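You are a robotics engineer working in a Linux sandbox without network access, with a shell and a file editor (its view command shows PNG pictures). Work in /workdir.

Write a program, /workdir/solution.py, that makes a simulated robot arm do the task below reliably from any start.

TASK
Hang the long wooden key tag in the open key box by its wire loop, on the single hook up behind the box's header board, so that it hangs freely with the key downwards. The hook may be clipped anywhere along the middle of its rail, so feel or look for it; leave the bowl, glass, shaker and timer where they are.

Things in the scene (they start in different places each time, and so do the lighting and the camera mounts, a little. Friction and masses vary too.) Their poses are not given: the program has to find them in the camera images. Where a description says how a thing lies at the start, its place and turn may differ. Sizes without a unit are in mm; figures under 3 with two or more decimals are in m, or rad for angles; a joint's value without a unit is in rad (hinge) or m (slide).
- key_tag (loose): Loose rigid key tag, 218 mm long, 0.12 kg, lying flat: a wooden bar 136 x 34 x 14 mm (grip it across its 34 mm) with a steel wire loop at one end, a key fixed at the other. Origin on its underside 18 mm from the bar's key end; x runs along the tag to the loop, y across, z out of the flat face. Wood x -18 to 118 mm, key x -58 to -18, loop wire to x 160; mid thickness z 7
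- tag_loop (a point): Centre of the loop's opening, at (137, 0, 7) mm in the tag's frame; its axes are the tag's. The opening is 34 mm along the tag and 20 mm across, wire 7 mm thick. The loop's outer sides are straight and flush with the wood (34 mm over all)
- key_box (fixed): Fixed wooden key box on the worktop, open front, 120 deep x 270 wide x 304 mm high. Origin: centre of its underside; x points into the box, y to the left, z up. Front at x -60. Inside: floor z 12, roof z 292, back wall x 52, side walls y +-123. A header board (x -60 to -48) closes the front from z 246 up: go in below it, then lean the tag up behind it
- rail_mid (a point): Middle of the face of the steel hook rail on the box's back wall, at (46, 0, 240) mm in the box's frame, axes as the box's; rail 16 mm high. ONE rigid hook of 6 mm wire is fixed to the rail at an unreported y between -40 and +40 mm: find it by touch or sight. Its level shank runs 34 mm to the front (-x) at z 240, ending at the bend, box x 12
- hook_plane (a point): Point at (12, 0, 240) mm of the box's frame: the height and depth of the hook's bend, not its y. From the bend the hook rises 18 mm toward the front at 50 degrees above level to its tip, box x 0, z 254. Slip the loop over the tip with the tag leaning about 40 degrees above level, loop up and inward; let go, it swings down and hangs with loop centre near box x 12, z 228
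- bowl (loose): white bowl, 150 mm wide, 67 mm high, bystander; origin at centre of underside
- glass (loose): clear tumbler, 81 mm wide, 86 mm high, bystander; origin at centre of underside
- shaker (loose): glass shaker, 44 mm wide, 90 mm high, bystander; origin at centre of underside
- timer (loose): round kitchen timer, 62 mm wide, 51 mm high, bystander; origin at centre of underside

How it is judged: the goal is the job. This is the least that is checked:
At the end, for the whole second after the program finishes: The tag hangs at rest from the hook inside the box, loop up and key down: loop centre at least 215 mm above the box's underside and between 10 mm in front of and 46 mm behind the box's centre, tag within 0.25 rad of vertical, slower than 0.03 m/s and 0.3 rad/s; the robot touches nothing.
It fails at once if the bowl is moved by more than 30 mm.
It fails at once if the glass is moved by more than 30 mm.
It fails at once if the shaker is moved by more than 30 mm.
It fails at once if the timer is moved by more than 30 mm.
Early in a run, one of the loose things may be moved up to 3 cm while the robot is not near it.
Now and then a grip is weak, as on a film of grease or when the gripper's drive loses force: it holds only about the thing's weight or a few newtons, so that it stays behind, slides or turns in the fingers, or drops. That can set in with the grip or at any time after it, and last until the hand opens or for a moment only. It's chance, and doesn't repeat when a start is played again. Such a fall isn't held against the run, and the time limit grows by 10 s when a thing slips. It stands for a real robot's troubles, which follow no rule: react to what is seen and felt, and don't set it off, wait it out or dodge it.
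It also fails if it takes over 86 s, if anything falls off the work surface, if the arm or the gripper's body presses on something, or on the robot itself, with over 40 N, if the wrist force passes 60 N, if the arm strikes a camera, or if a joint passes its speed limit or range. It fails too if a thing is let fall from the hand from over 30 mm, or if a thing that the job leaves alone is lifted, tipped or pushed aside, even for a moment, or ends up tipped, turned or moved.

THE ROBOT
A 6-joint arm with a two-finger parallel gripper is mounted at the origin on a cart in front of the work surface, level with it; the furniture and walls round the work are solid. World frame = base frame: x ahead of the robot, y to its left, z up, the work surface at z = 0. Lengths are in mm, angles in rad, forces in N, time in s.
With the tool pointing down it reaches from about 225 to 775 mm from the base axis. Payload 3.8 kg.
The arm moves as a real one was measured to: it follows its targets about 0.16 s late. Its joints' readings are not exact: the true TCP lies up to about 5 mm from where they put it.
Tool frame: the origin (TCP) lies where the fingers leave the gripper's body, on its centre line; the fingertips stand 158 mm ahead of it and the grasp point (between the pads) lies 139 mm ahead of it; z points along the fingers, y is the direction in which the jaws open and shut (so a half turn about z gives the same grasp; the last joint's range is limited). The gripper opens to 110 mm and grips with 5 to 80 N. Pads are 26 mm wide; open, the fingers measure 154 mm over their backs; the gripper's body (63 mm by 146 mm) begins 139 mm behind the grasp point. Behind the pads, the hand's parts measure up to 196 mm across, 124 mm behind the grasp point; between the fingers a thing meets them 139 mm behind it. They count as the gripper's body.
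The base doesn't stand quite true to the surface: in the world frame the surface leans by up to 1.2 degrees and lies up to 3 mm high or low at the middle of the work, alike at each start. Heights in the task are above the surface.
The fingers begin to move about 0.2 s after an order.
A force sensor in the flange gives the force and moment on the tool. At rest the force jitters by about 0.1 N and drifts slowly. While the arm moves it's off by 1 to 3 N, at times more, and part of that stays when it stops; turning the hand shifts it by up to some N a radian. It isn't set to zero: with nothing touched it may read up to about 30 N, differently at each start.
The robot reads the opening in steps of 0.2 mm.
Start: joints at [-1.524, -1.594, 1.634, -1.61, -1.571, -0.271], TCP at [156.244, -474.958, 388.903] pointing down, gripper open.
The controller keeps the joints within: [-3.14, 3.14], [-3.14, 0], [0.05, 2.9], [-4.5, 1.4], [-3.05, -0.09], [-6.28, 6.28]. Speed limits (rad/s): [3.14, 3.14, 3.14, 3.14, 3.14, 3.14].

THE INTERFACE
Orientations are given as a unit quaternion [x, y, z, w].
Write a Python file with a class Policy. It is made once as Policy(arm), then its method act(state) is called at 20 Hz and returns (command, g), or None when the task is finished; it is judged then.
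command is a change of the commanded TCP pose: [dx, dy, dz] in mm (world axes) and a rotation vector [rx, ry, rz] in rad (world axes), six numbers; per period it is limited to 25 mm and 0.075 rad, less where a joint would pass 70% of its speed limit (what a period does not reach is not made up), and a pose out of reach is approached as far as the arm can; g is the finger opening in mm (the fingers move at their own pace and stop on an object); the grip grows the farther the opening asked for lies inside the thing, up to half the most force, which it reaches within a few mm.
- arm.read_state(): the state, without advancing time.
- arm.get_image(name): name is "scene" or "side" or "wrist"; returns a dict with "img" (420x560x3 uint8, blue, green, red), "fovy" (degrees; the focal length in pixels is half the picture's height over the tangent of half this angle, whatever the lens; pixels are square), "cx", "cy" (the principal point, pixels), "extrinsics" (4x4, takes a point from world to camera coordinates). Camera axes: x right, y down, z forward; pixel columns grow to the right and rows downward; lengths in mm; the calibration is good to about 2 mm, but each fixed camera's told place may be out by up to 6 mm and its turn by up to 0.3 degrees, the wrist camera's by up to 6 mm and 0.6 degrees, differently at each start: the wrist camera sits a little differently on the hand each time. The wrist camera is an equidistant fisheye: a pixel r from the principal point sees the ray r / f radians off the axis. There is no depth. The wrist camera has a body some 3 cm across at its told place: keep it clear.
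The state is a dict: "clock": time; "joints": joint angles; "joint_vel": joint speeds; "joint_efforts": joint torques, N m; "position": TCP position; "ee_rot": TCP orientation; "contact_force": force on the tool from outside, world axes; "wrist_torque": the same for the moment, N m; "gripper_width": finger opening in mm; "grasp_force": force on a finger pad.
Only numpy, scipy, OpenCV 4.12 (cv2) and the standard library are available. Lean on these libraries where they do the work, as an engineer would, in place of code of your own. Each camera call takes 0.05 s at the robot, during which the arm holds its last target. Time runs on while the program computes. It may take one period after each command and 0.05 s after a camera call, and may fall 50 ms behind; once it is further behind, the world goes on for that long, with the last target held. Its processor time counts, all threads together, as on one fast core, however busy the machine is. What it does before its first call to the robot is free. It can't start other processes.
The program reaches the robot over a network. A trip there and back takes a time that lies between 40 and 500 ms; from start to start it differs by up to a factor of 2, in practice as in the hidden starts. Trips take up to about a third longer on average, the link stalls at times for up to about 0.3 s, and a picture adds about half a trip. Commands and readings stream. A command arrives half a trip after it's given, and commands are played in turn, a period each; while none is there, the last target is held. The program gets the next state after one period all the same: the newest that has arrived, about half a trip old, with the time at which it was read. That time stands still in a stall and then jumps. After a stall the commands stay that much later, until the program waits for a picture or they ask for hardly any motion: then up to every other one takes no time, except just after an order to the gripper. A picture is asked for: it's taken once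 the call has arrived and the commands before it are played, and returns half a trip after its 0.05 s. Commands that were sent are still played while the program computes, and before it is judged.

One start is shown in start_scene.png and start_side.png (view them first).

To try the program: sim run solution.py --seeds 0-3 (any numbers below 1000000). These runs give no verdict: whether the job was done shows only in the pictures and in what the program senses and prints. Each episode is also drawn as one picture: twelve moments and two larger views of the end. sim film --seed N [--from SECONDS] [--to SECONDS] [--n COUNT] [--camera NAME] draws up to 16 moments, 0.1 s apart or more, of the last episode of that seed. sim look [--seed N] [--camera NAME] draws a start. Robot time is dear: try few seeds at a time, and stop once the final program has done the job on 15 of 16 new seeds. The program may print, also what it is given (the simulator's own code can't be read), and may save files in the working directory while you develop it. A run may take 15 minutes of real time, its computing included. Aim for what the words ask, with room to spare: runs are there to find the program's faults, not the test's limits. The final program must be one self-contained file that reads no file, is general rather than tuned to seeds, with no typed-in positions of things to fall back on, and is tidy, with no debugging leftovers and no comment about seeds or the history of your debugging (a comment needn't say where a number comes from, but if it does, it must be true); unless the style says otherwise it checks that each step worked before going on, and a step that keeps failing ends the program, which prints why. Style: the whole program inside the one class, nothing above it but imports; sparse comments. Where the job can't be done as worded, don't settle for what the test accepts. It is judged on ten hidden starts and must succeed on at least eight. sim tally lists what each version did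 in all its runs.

View /workdir/start_scene.png

View /workdir/start_side.png

```bash
cd /workdir; ls -la; sim --help; sim run --help; sim look --help; sim film --help; nproc; python3 -V
```

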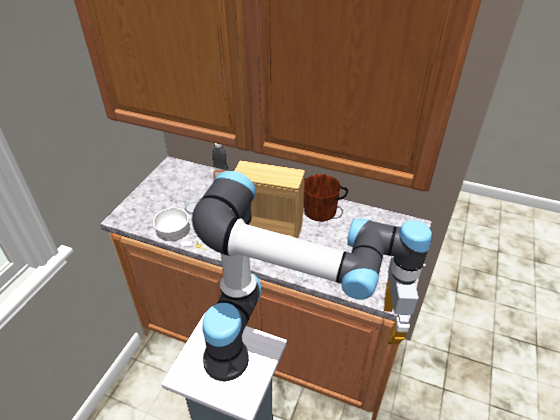

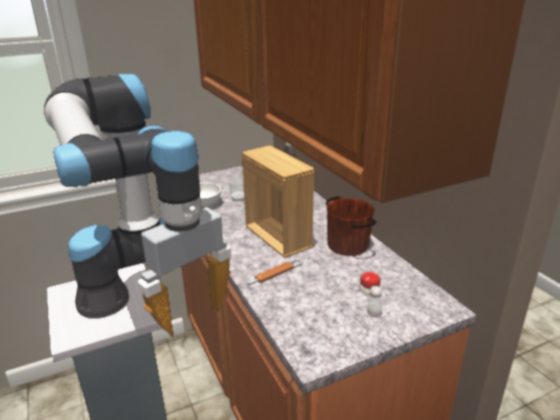

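```text
total 584
drwxr-xr-x  3 agent agent   4096 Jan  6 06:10 .
drwxr-xr-x 23 root  root    4096 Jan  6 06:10 ..
drwxr-xr-x  2 agent agent   4096 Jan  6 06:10 pics
-rw-r--r--  1 agent agent 317717 Jan  1  1970 start_scene.png
-rw-r--r--  1 agent agent 262802 Jan  1  1970 start_side.png
usage: sim [-h] {run,look,film,tally} ...

positional arguments:
  {run,look,film,tally}

options:
  -h, --help            show this help message and exit
usage: sim run [-h] [--seeds SEEDS] [--film] program

positional arguments:
  program

options:
  -h, --help     show this help message and exit
  --seeds SEEDS
  --film
usage: sim look [-h] [--seed SEED] [--camera CAMERA]

options:
  -h, --help       show this help message and exit
  --seed SEED
  --camera CAMERA
usage: sim film [-h] [--seed SEED] [--from START] [--to STOP] [--n N]
                [--camera CAMERA]

options:
  -h, --help       show this help message and exit
  --seed SEED
  --from START
  --to STOP
  --n N
  --camera CAMERA
4
Python 3.13.15
```

```bash
cd /workdir; for s in 1 2 3; do for c in scene side wrist; do sim look --seed $s --camera $c; done; done; ls -la pics; sim tally
```

```text
picture: /workdir/pics/look_1.png
picture: /workdir/pics/look_2.png
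picture: /workdir/pics/look_3.png
picture: /workdir/pics/look_4.png
picture: /workdir/pics/look_5.png
picture: /workdir/pics/look_6.png
picture: /workdir/pics/look_7.png
picture: /workdir/pics/look_8.png
picture: /workdir/pics/look_9.png
total 2772
drwxr-xr-x 2 agent agent   4096 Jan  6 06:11 .
drwxr-xr-x 3 agent agent   4096 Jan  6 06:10 ..
-rw-r--r-- 1 agent agent 317654 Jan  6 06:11 look_1.png
-rw-r--r-- 1 agent agent 263633 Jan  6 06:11 look_2.png
-rw-r--r-- 1 agent agent 350032 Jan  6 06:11 look_3.png
-rw-r--r-- 1 agent agent 320982 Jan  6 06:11 look_4.png
-rw-r--r-- 1 agent agent 263751 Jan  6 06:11 look_5.png
-rw-r--r-- 1 agent agent 357202 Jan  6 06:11 look_6.png
-rw-r--r-- 1 agent agent 321294 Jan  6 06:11 look_7.png
-rw-r--r-- 1 agent agent 261115 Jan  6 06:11 look_8.png
-rw-r--r-- 1 agent agent 353162 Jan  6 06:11 look_9.png
no runs yet
```

```bash
cd /workdir; python3 -c "
import cv2,numpy as np
im=[cv2.imread(f'pics/look_{i}.png') for i in range(1,10)]
cv2.imwrite('m.png',np.vstack([np.hstack(im[i*3:i*3+3]) for i in range(3)]))"
```

View /workdir/m.png

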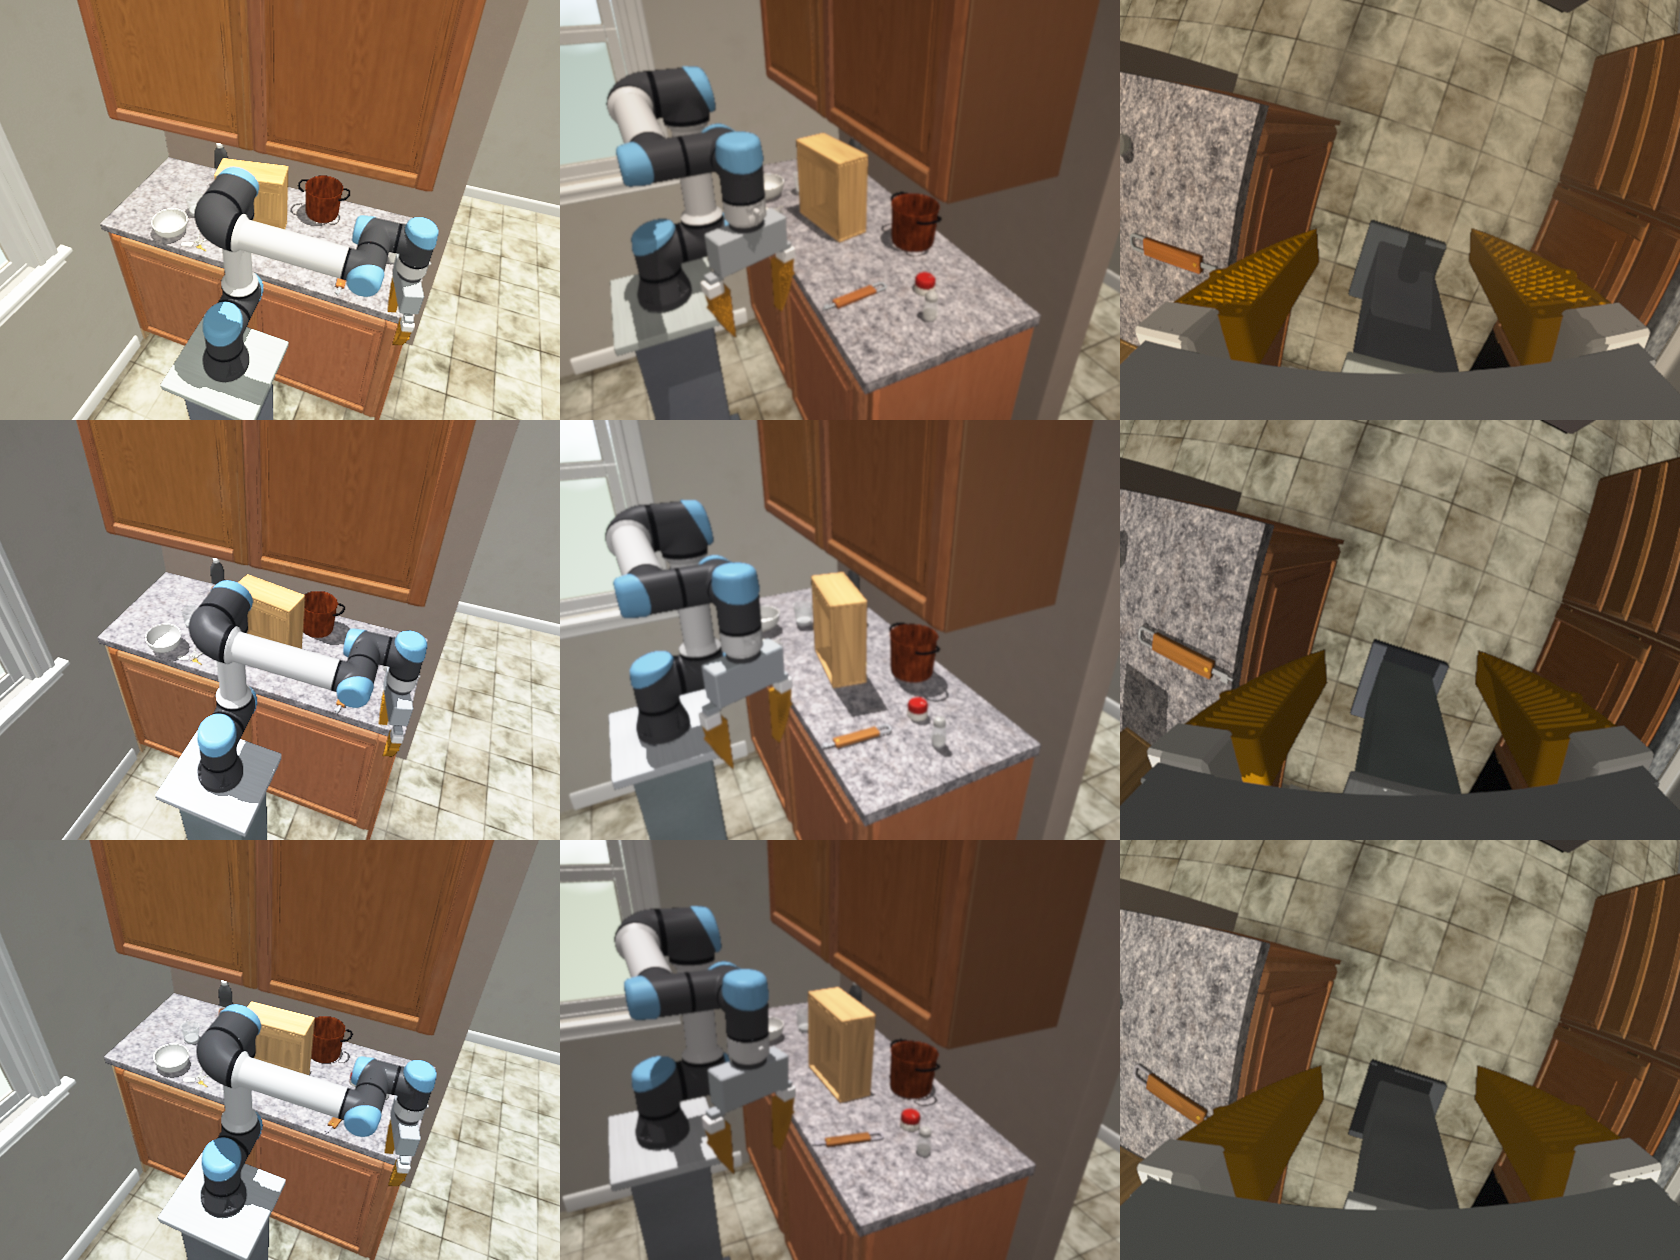

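```bash
cd /workdir; mkdir -p d; cat > p0.py <<'E'
import numpy as np, pickle, time, os, glob
class Policy:
    def __init__(s, arm):
        s.arm=arm; s.n=0
    def act(s, st):
        s.n+=1
        if s.n==1:
            d={'st':st}
            for c in ['scene','side','wrist']:
                d[c]=s.arm.get_image(c); print(c,{k:v for k,v in d[c].items() if k!='img'}, s.arm.read_state()['clock'])
            print(st)
            pickle.dump(d,open('/workdir/d/p0_%d.pkl'%len(glob.glob('/workdir/d/p0_*')),'wb'))
        print(st['clock'])
        if s.n>4: return None
        return np.zeros(6),110
E
sim run p0.py --seeds 0-1; ls d pics
```

```text
seed 0: ran (2.52 s)
  peaks (forces smoothed over 0.04 s; joint_speed as a share of its limit): {'wrist_N': 0.04, 'joint_speed': 0.0}
  printed:
    scene {'fovy': 49.185062577576126, 'cx': 276.85020352246556, 'cy': 206.80569195890115, 'extrinsics': array([[ 3.59703863e-01, -9.33028858e-01, -8.38340227e-03,
            -1.63316441e+02],
           [-6.05724544e-01, -2.26667579e-01, -7.62705438e-01,
             4.79803846e+02],
           [ 7.09725938e-01,  2.79426125e-01, -6.46691683e-01,
             1.50982455e+03],
           [ 0.00000000e+00,  0.00000000e+00,  0.00000000e+00,
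             1.00000000e+00]])} 0.2167
    side {'fovy': 48.11332252647247, 'cx': 279.3215937225531, 'cy': 205.93384447010936, 'extrinsics': array([[ 9.01118509e-01, -4.33572149e-01, -7.89468306e-04,
            -5.10422418e+02],
           [-2.00098396e-01, -4.14259558e-01, -8.87890562e-01,
             2.80489278e+02],
           [ 3.84637575e-01,  8.00252592e-01, -4.60054047e-01,
             1.38649233e+03],
           [ 0.00000000e+00,  0.00000000e+00,  0.00000000e+00,
             1.00000000e+00]])} 0.5333
    wrist {'fovy': 65.70646984690485, 'cx': 280.5597301570936, 'cy': 209.1183245848618, 'extrinsics': array([[-9.49977553e-01, -3.12317691e-01,  5.56208079e-04,
            -8.82703958e-01],
           [-3.03954616e-01,  9.24946012e-01,  2.28224594e-01,
             4.56397953e+02],
           [-7.17930406e-02,  2.16639179e-01, -9.73608353e-01,
             5.72454824e+02],
           [ 0.00000000e+00,  0.00000000e+00,  0.00000000e+00,
             1.00000000e+00]])} 0.8167
    {'clock': 0.0, 'joints': array([-1.524312, -1.594308,  1.633812, -1.610292, -1.5708  , -0.27132 ]), 'joint_vel': array([ 9.35671512e-04, -5.71963174e-04, -8.81025770e-04,  7.68735397e-05,
           -1.23843301e-03,  3.16972740e-04]), 'joint_efforts': array([-1.33252939e-01, -2.37776973e+01, -2.45342835e+01, -2.83383040e+00,
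           -5.40448086e-02,  1.44981937e-02]), 'position': array([ 156.23806798, -474.95414049,  388.90016239]), 'ee_rot': array([ 5.86309819e-01,  8.10086907e-01,  2.11085151e-06, -4.03128927e-06]), 'contact_force': array([  3.4768784 ,   6.08725111, -10.15817004]), 'wrist_torque': array([ 0.21390671, -0.21755855, -0.05654338]), 'grasp_force': 0.0, 'gripper_width': 110.53200000000001}
    0.0
    0.9
    0.95
    1.0083
    1.0417
seed 1: ran (2.43 s)
  peaks (forces smoothed over 0.04 s; joint_speed as a share of its limit): {'wrist_N': 0.04, 'joint_speed': 0.0}
  printed:
    scene {'fovy': 49.185062577576126, 'cx': 276.85020352246556, 'cy': 206.80569195890115, 'extrinsics': array([[ 3.78416838e-01, -9.25539578e-01,  1.33111460e-02,
            -1.64500058e+02],
           [-5.89362025e-01, -2.52006069e-01, -7.67558040e-01,
             5.02564501e+02],
           [ 7.13759834e-01,  2.82611802e-01, -6.40841219e-01,
             1.49140274e+03],
           [ 0.00000000e+00,  0.00000000e+00,  0.00000000e+00,
             1.00000000e+00]])} 0.2
    side {'fovy': 48.11332252647247, 'cx': 279.3215937225531, 'cy': 205.93384447010936, 'extrinsics': array([[ 9.05954693e-01, -4.23233246e-01,  1.09413465e-02,
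            -5.21778243e+02],
           [-1.96774896e-01, -4.43808744e-01, -8.74250215e-01,
             2.58771552e+02],
           [ 3.74867622e-01,  7.89878103e-01, -4.85352293e-01,
             1.39691378e+03],
           [ 0.00000000e+00,  0.00000000e+00,  0.00000000e+00,
             1.00000000e+00]])} 0.425
    wrist {'fovy': 65.70646984690485, 'cx': 280.5597301570936, 'cy': 209.1183245848618, 'extrinsics': array([[-9.49977593e-01, -3.12317568e-01,  5.56293441e-04,
            -8.87498689e-01],
           [-3.03954480e-01,  9.24946062e-01,  2.28224575e-01,
             4.56396742e+02],
           [-7.17930858e-02,  2.16639145e-01, -9.73608357e-01,
             5.72457585e+02],
           [ 0.00000000e+00,  0.00000000e+00,  0.00000000e+00,
             1.00000000e+00]])} 0.7583
    {'clock': 0.0, 'joints': array([-1.5243  , -1.594296,  1.6338  , -1.610304, -1.5708  , -0.271296]), 'joint_vel': array([ 4.73698636e-04, -2.46304515e-04, -7.82494920e-04,  3.27106622e-04,
            4.70933060e-05,  8.99876420e-04]), 'joint_efforts': array([-1.25388525e-01, -2.38252534e+01, -2.45163341e+01, -2.82844462e+00,
           -1.39695055e-02,  3.37638570e-02]), 'position': array([ 156.24410674, -474.9595583 ,  388.90148226]), 'ee_rot': array([ 5.86314679e-01,  8.10083389e-01, -2.58095841e-06, -2.91327188e-07]), 'contact_force': array([ 0.74202346, -6.22760141, -2.63087353]), 'wrist_torque': array([-0.07050407, -0.0014064 , -0.006879  ]), 'grasp_force': 0.0, 'gripper_width': 110.53200000000001}
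    0.0
    0.8167
    0.85
    0.8833
    0.9667
seed 0 drawn, picture: /workdir/pics/film_2_0.png
seed 1 drawn, picture: /workdir/pics/film_2_1.png
2 run
d:
p0_0.pkl
p0_1.pkl

pics:
film_2_0.png
film_2_1.png
look_1.png
look_2.png
look_3.png
look_4.png
look_5.png
look_6.png
look_7.png
look_8.png
look_9.png
```

```bash
cd /workdir; cat > u.py <<'E'
import numpy as np,cv2,pickle
from scipy.spatial.transform import Rotation as Rot
np.set_printoptions(precision=3,suppress=True,linewidth=150)
def ray(c,uv,fish=False):
    uv=np.atleast_2d(uv).astype(float); f=210/np.tan(np.radians(c['fovy']/2))
    p=(uv-[c['cx'],c['cy']])/f
    if fish:
        r=np.linalg.norm(p,axis=1,keepdims=True)+1e-12; d=np.hstack([p/r*np.sin(r),np.cos(r)])
    else: d=np.hstack([p,np.ones((len(p),1))])
    E=np.linalg.inv(c['extrinsics']); return E[:3,3],d@E[:3,:3].T
def onz(c,uv,z,fish=False):
    o,d=ray(c,uv,fish); return o+d*((z-o[2])/d[:,2:3])
def proj(c,P,fish=False):
    P=np.atleast_2d(P); E=c['extrinsics']; q=P@E[:3,:3].T+E[:3,3]; f=210/np.tan(np.radians(c['fovy']/2))
    if fish:
        r=np.linalg.norm(q[:,:2],axis=1,keepdims=True)+1e-12; return q[:,:2]/r*np.arctan2(r,q[:,2:3])*f+[c['cx'],c['cy']]
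    return q[:,:2]/q[:,2:3]*f+[c['cx'],c['cy']]
def ortho(c,z,fish=False,x=(150,950),y=(-700,700),s=1.5):
    X,Y=np.meshgrid(np.arange(x[1],x[0],-s),np.arange(y[1],y[0],-s),indexing='ij')
    uv=proj(c,np.c_[X.ravel(),Y.ravel(),np.full(X.size,z)],fish).reshape(*X.shape,2).astype('f4')
    im=cv2.remap(c['img'],uv[...,0],uv[...,1],cv2.INTER_CUBIC)
    for xx in range(x[0]//100*100+100,x[1],100):
        r=int((x[1]-xx)/s); im[r,::4]=(0,255,0); cv2.putText(im,str(xx),(0,r),0,.4,(0,255,0))
    for yy in range(y[0]//100*100+100,y[1],100):
        r=int((y[1]-yy)/s); im[::4,r]=(0,255,0); cv2.putText(im,str(yy),(r,10),0,.4,(0,255,0))
    return im
E
python3 -c "
from u import *
o=[]
for i in range(2):
  d=pickle.load(open(f'd/p0_{i}.pkl','rb'))
  st=d['st'];T=np.eye(4);T[:3,:3]=Rot.from_quat(st['ee_rot']).as_matrix();T[:3,3]=st['position']
  print(T);print(np.linalg.inv(T)@np.linalg.inv(d['wrist']['extrinsics']))
  for c in ['scene','side']: print(np.linalg.inv(d[c]['extrinsics'])[:3,3])
  o.append(np.hstack([ortho(d['scene'],0),ortho(d['side'],0)]))
cv2.imwrite('m.png',np.vstack(o))
"
```

View /workdir/m.png

View /workdir/pics/film_2_0.png

```text
[[  -0.312    0.95    -0.     156.244]
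 [   0.95     0.312   -0.    -474.96 ]
 [  -0.      -0.      -1.     388.901]
 [   0.       0.       0.       1.   ]]
[[  0.      0.974   0.228 -75.002]
 [ -1.      0.     -0.001  -0.738]
 [ -0.001  -0.228   0.974 -64.287]
 [  0.      0.      0.      1.   ]]
[-706.061 -447.09  1343.689]
[   -0.031 -1209.38    909.935]
[[  -0.312    0.95    -0.     156.238]
 [   0.95     0.312    0.    -474.954]
 [   0.      -0.      -1.     388.9  ]
 [   0.       0.       0.       1.   ]]
[[  0.      0.974   0.228 -75.009]
 [ -1.      0.     -0.001  -0.73 ]
 [ -0.001  -0.228   0.974 -64.287]
 [  0.      0.      0.      1.   ]]
[-722.187 -465.507 1340.971]
[  -17.221 -1214.654   886.502]
```

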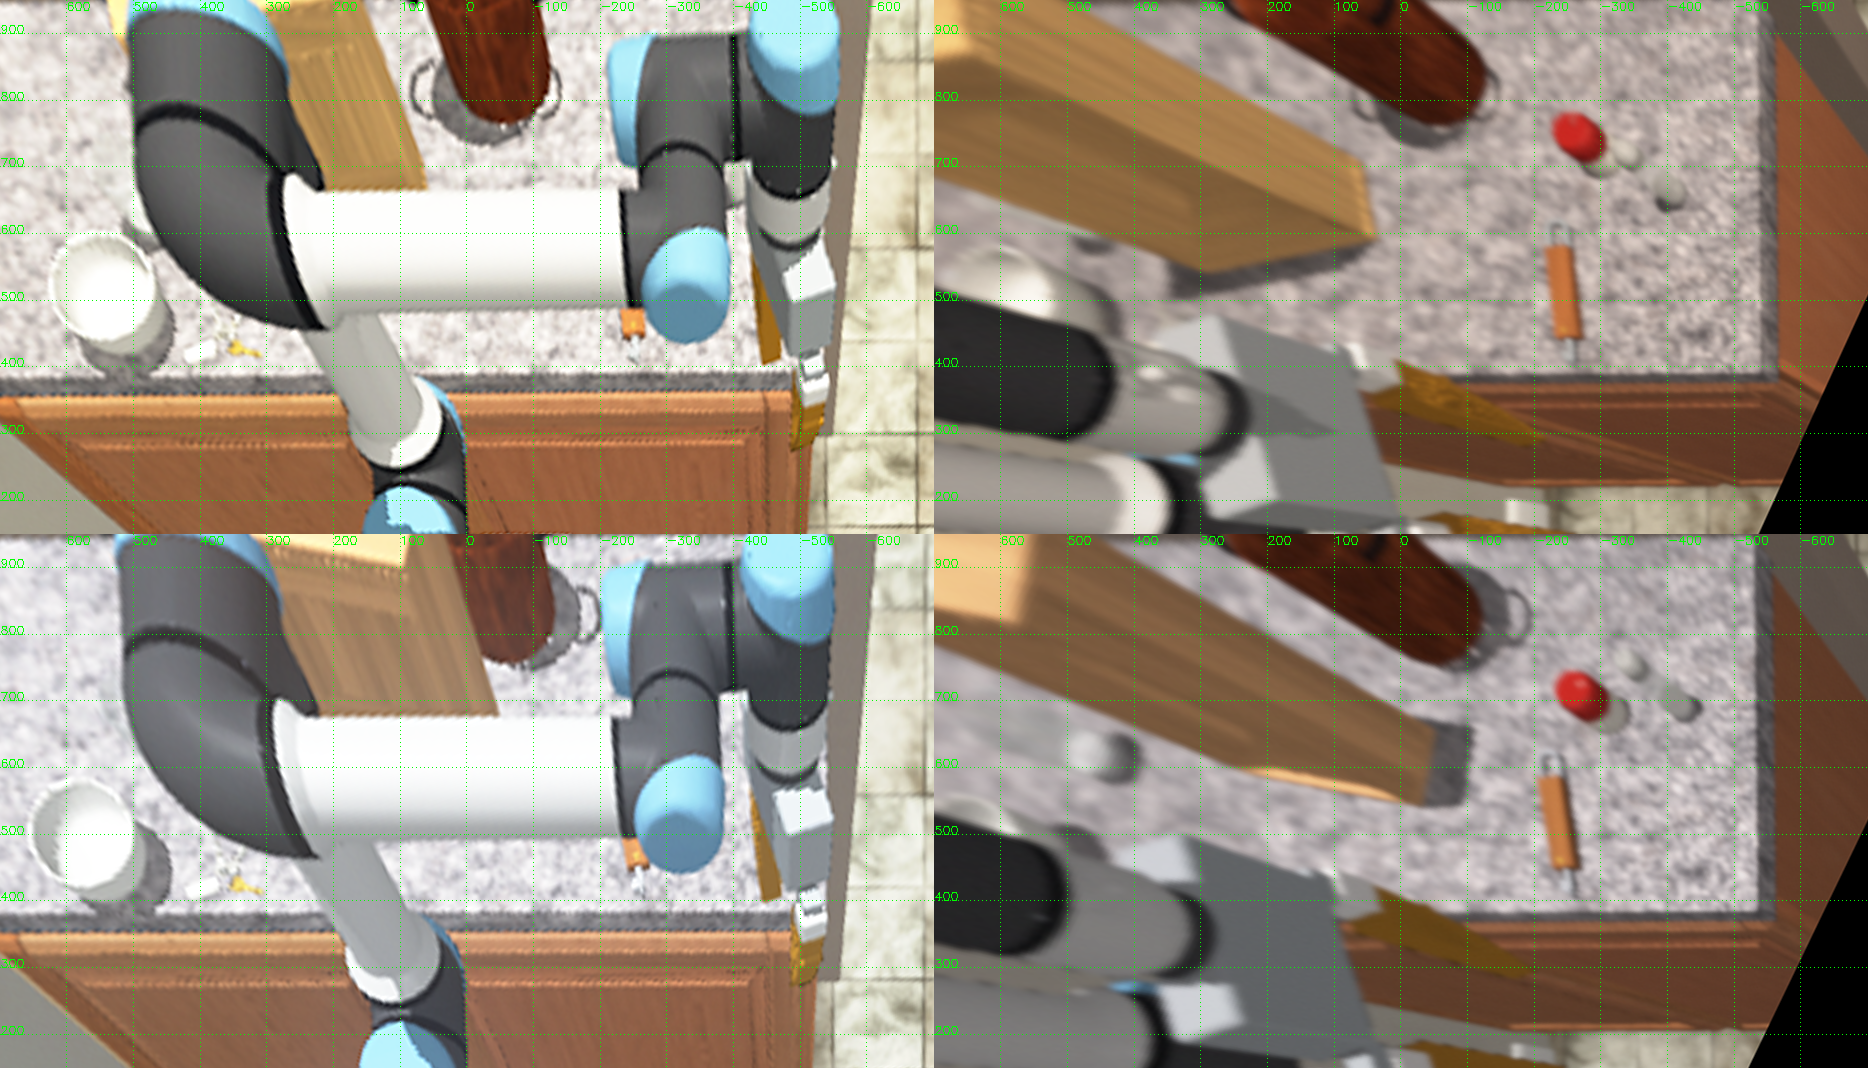

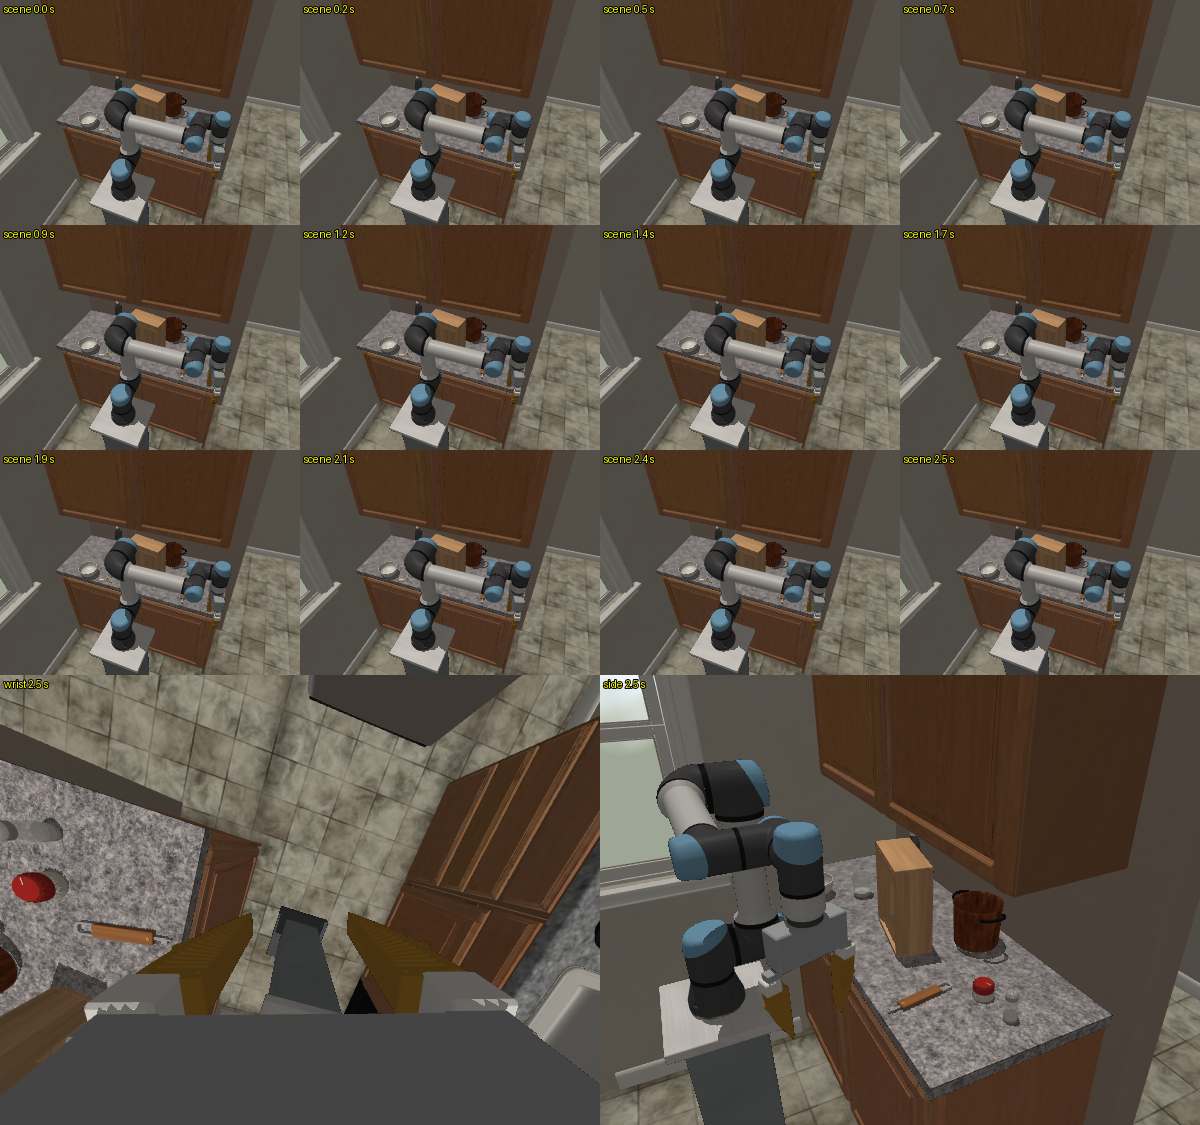

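```bash
cd /workdir; for s in $(seq 4 19); do sim look --seed $s --camera side >/dev/null; done; python3 -c "
from u import *
im=[cv2.imread(f'pics/look_{i}.png')[110:390,170:500] for i in range(10,26)]
cv2.imwrite('m.png',cv2.resize(np.vstack([np.hstack(im[i*4:i*4+4]) for i in range(4)]),None,fx=1.4,fy=1.4))
d=pickle.load(open('d/p0_0.pkl','rb'))
cv2.imwrite('m2.png',cv2.resize(np.hstack([d['scene']['img'],d['side']['img']]),None,fx=1.7,fy=1.7,interpolation=cv2.INTER_CUBIC))
"
```

View /workdir/m.png

View /workdir/m2.png

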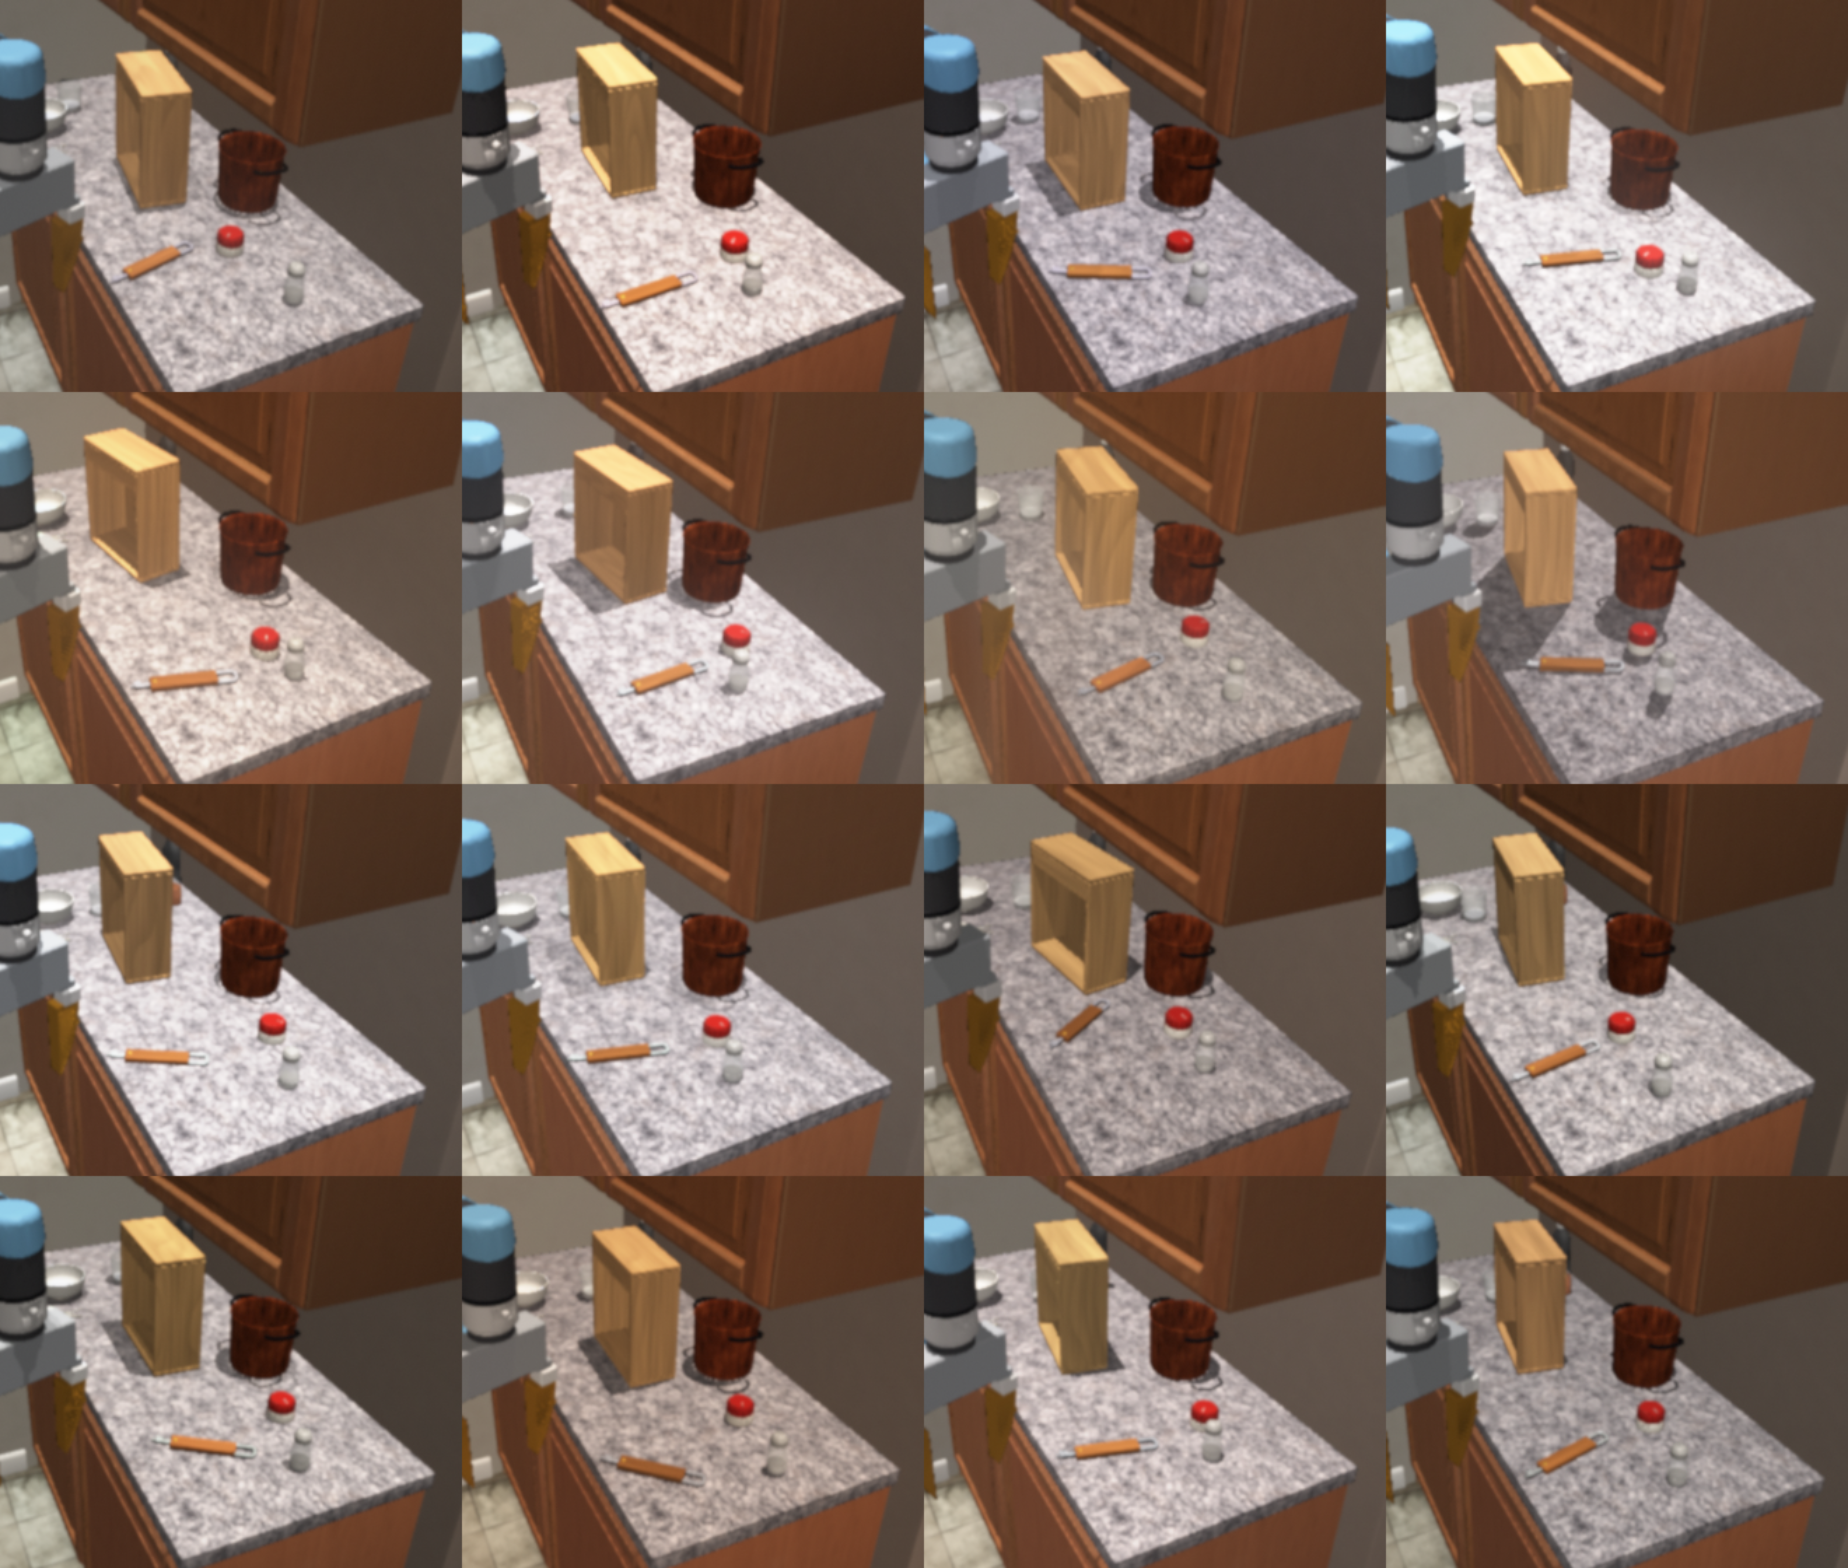

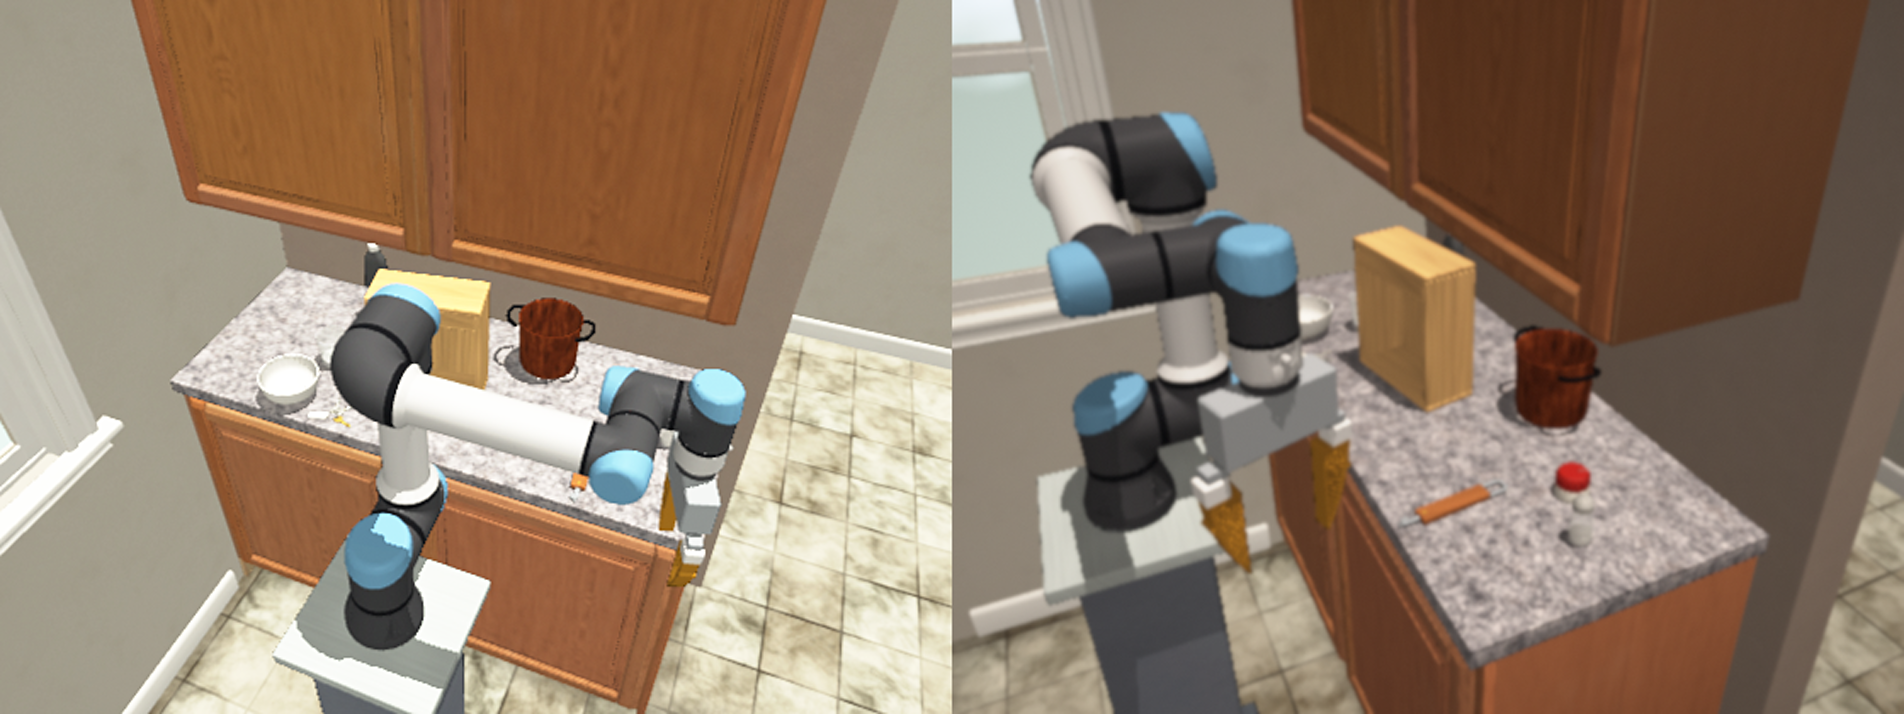

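```bash
cd /workdir; cat >> u.py <<'E'
def tri(rays):
    A=0;b=0
    for o,d in rays:
        d=d.ravel()/np.linalg.norm(d);M=np.eye(3)-np.outer(d,d);A=A+M;b=b+M@o
    return np.linalg.solve(A,b)
DH=[(162.5,0,np.pi/2),(0,-425,0),(0,-392.2,0),(133.3,0,np.pi/2),(99.7,0,-np.pi/2),(99.6+83.4,0,0)]
def fks(q):
    T=np.diag([-1.,-1,1,1]);o=[]
    for t,(d,a,al) in zip(q,DH):
        c,s,ca,sa=np.cos(t),np.sin(t),np.cos(al),np.sin(al)
        T=T@np.array([[c,-s*ca,s*sa,a*c],[s,c*ca,-c*sa,a*s],[0,sa,ca,d],[0,0,0,1]]);o.append(T)
    return o
E
python3 -c "
from u import *
d=pickle.load(open('d/p0_0.pkl','rb'))
f=lambda a,b:tri([ray(d['scene'],np.array(a)/1.7),ray(d['side'],(np.array(b)-[952,0])/1.7)])
print(f((733,322),(1612,343)),f((190,200),(1306,130)))
print(f((489,283),(1453,277)),f((379,270),(1399,227)),f((577,489),(1420,514)))
print(onz(d['side'],np.array([[1478-952,657],[1765-952,535],[1428-952,408],[1359-952,362],[1472-952,394]])/1.7,0))
print(fks(d['st']['joints'])[-1])
"
```

```text
[ 618.185 -476.544  410.702] [606.348 813.815 400.412]
[665.855  56.216 301.37 ] [661.734 334.939 289.906] [ 443.786 -251.958    1.759]
[[ 396.372 -552.058    0.   ]
 [ 949.312 -532.074    0.   ]
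 [ 600.223   46.322    0.   ]
 [ 537.718  283.49     0.   ]
 [ 709.168   57.313    0.   ]]
[[  -0.95    -0.312   -0.     155.54 ]
 [  -0.312    0.95    -0.    -474.892]
 [   0.      -0.      -1.     388.894]
 [   0.       0.       0.       1.   ]]
```

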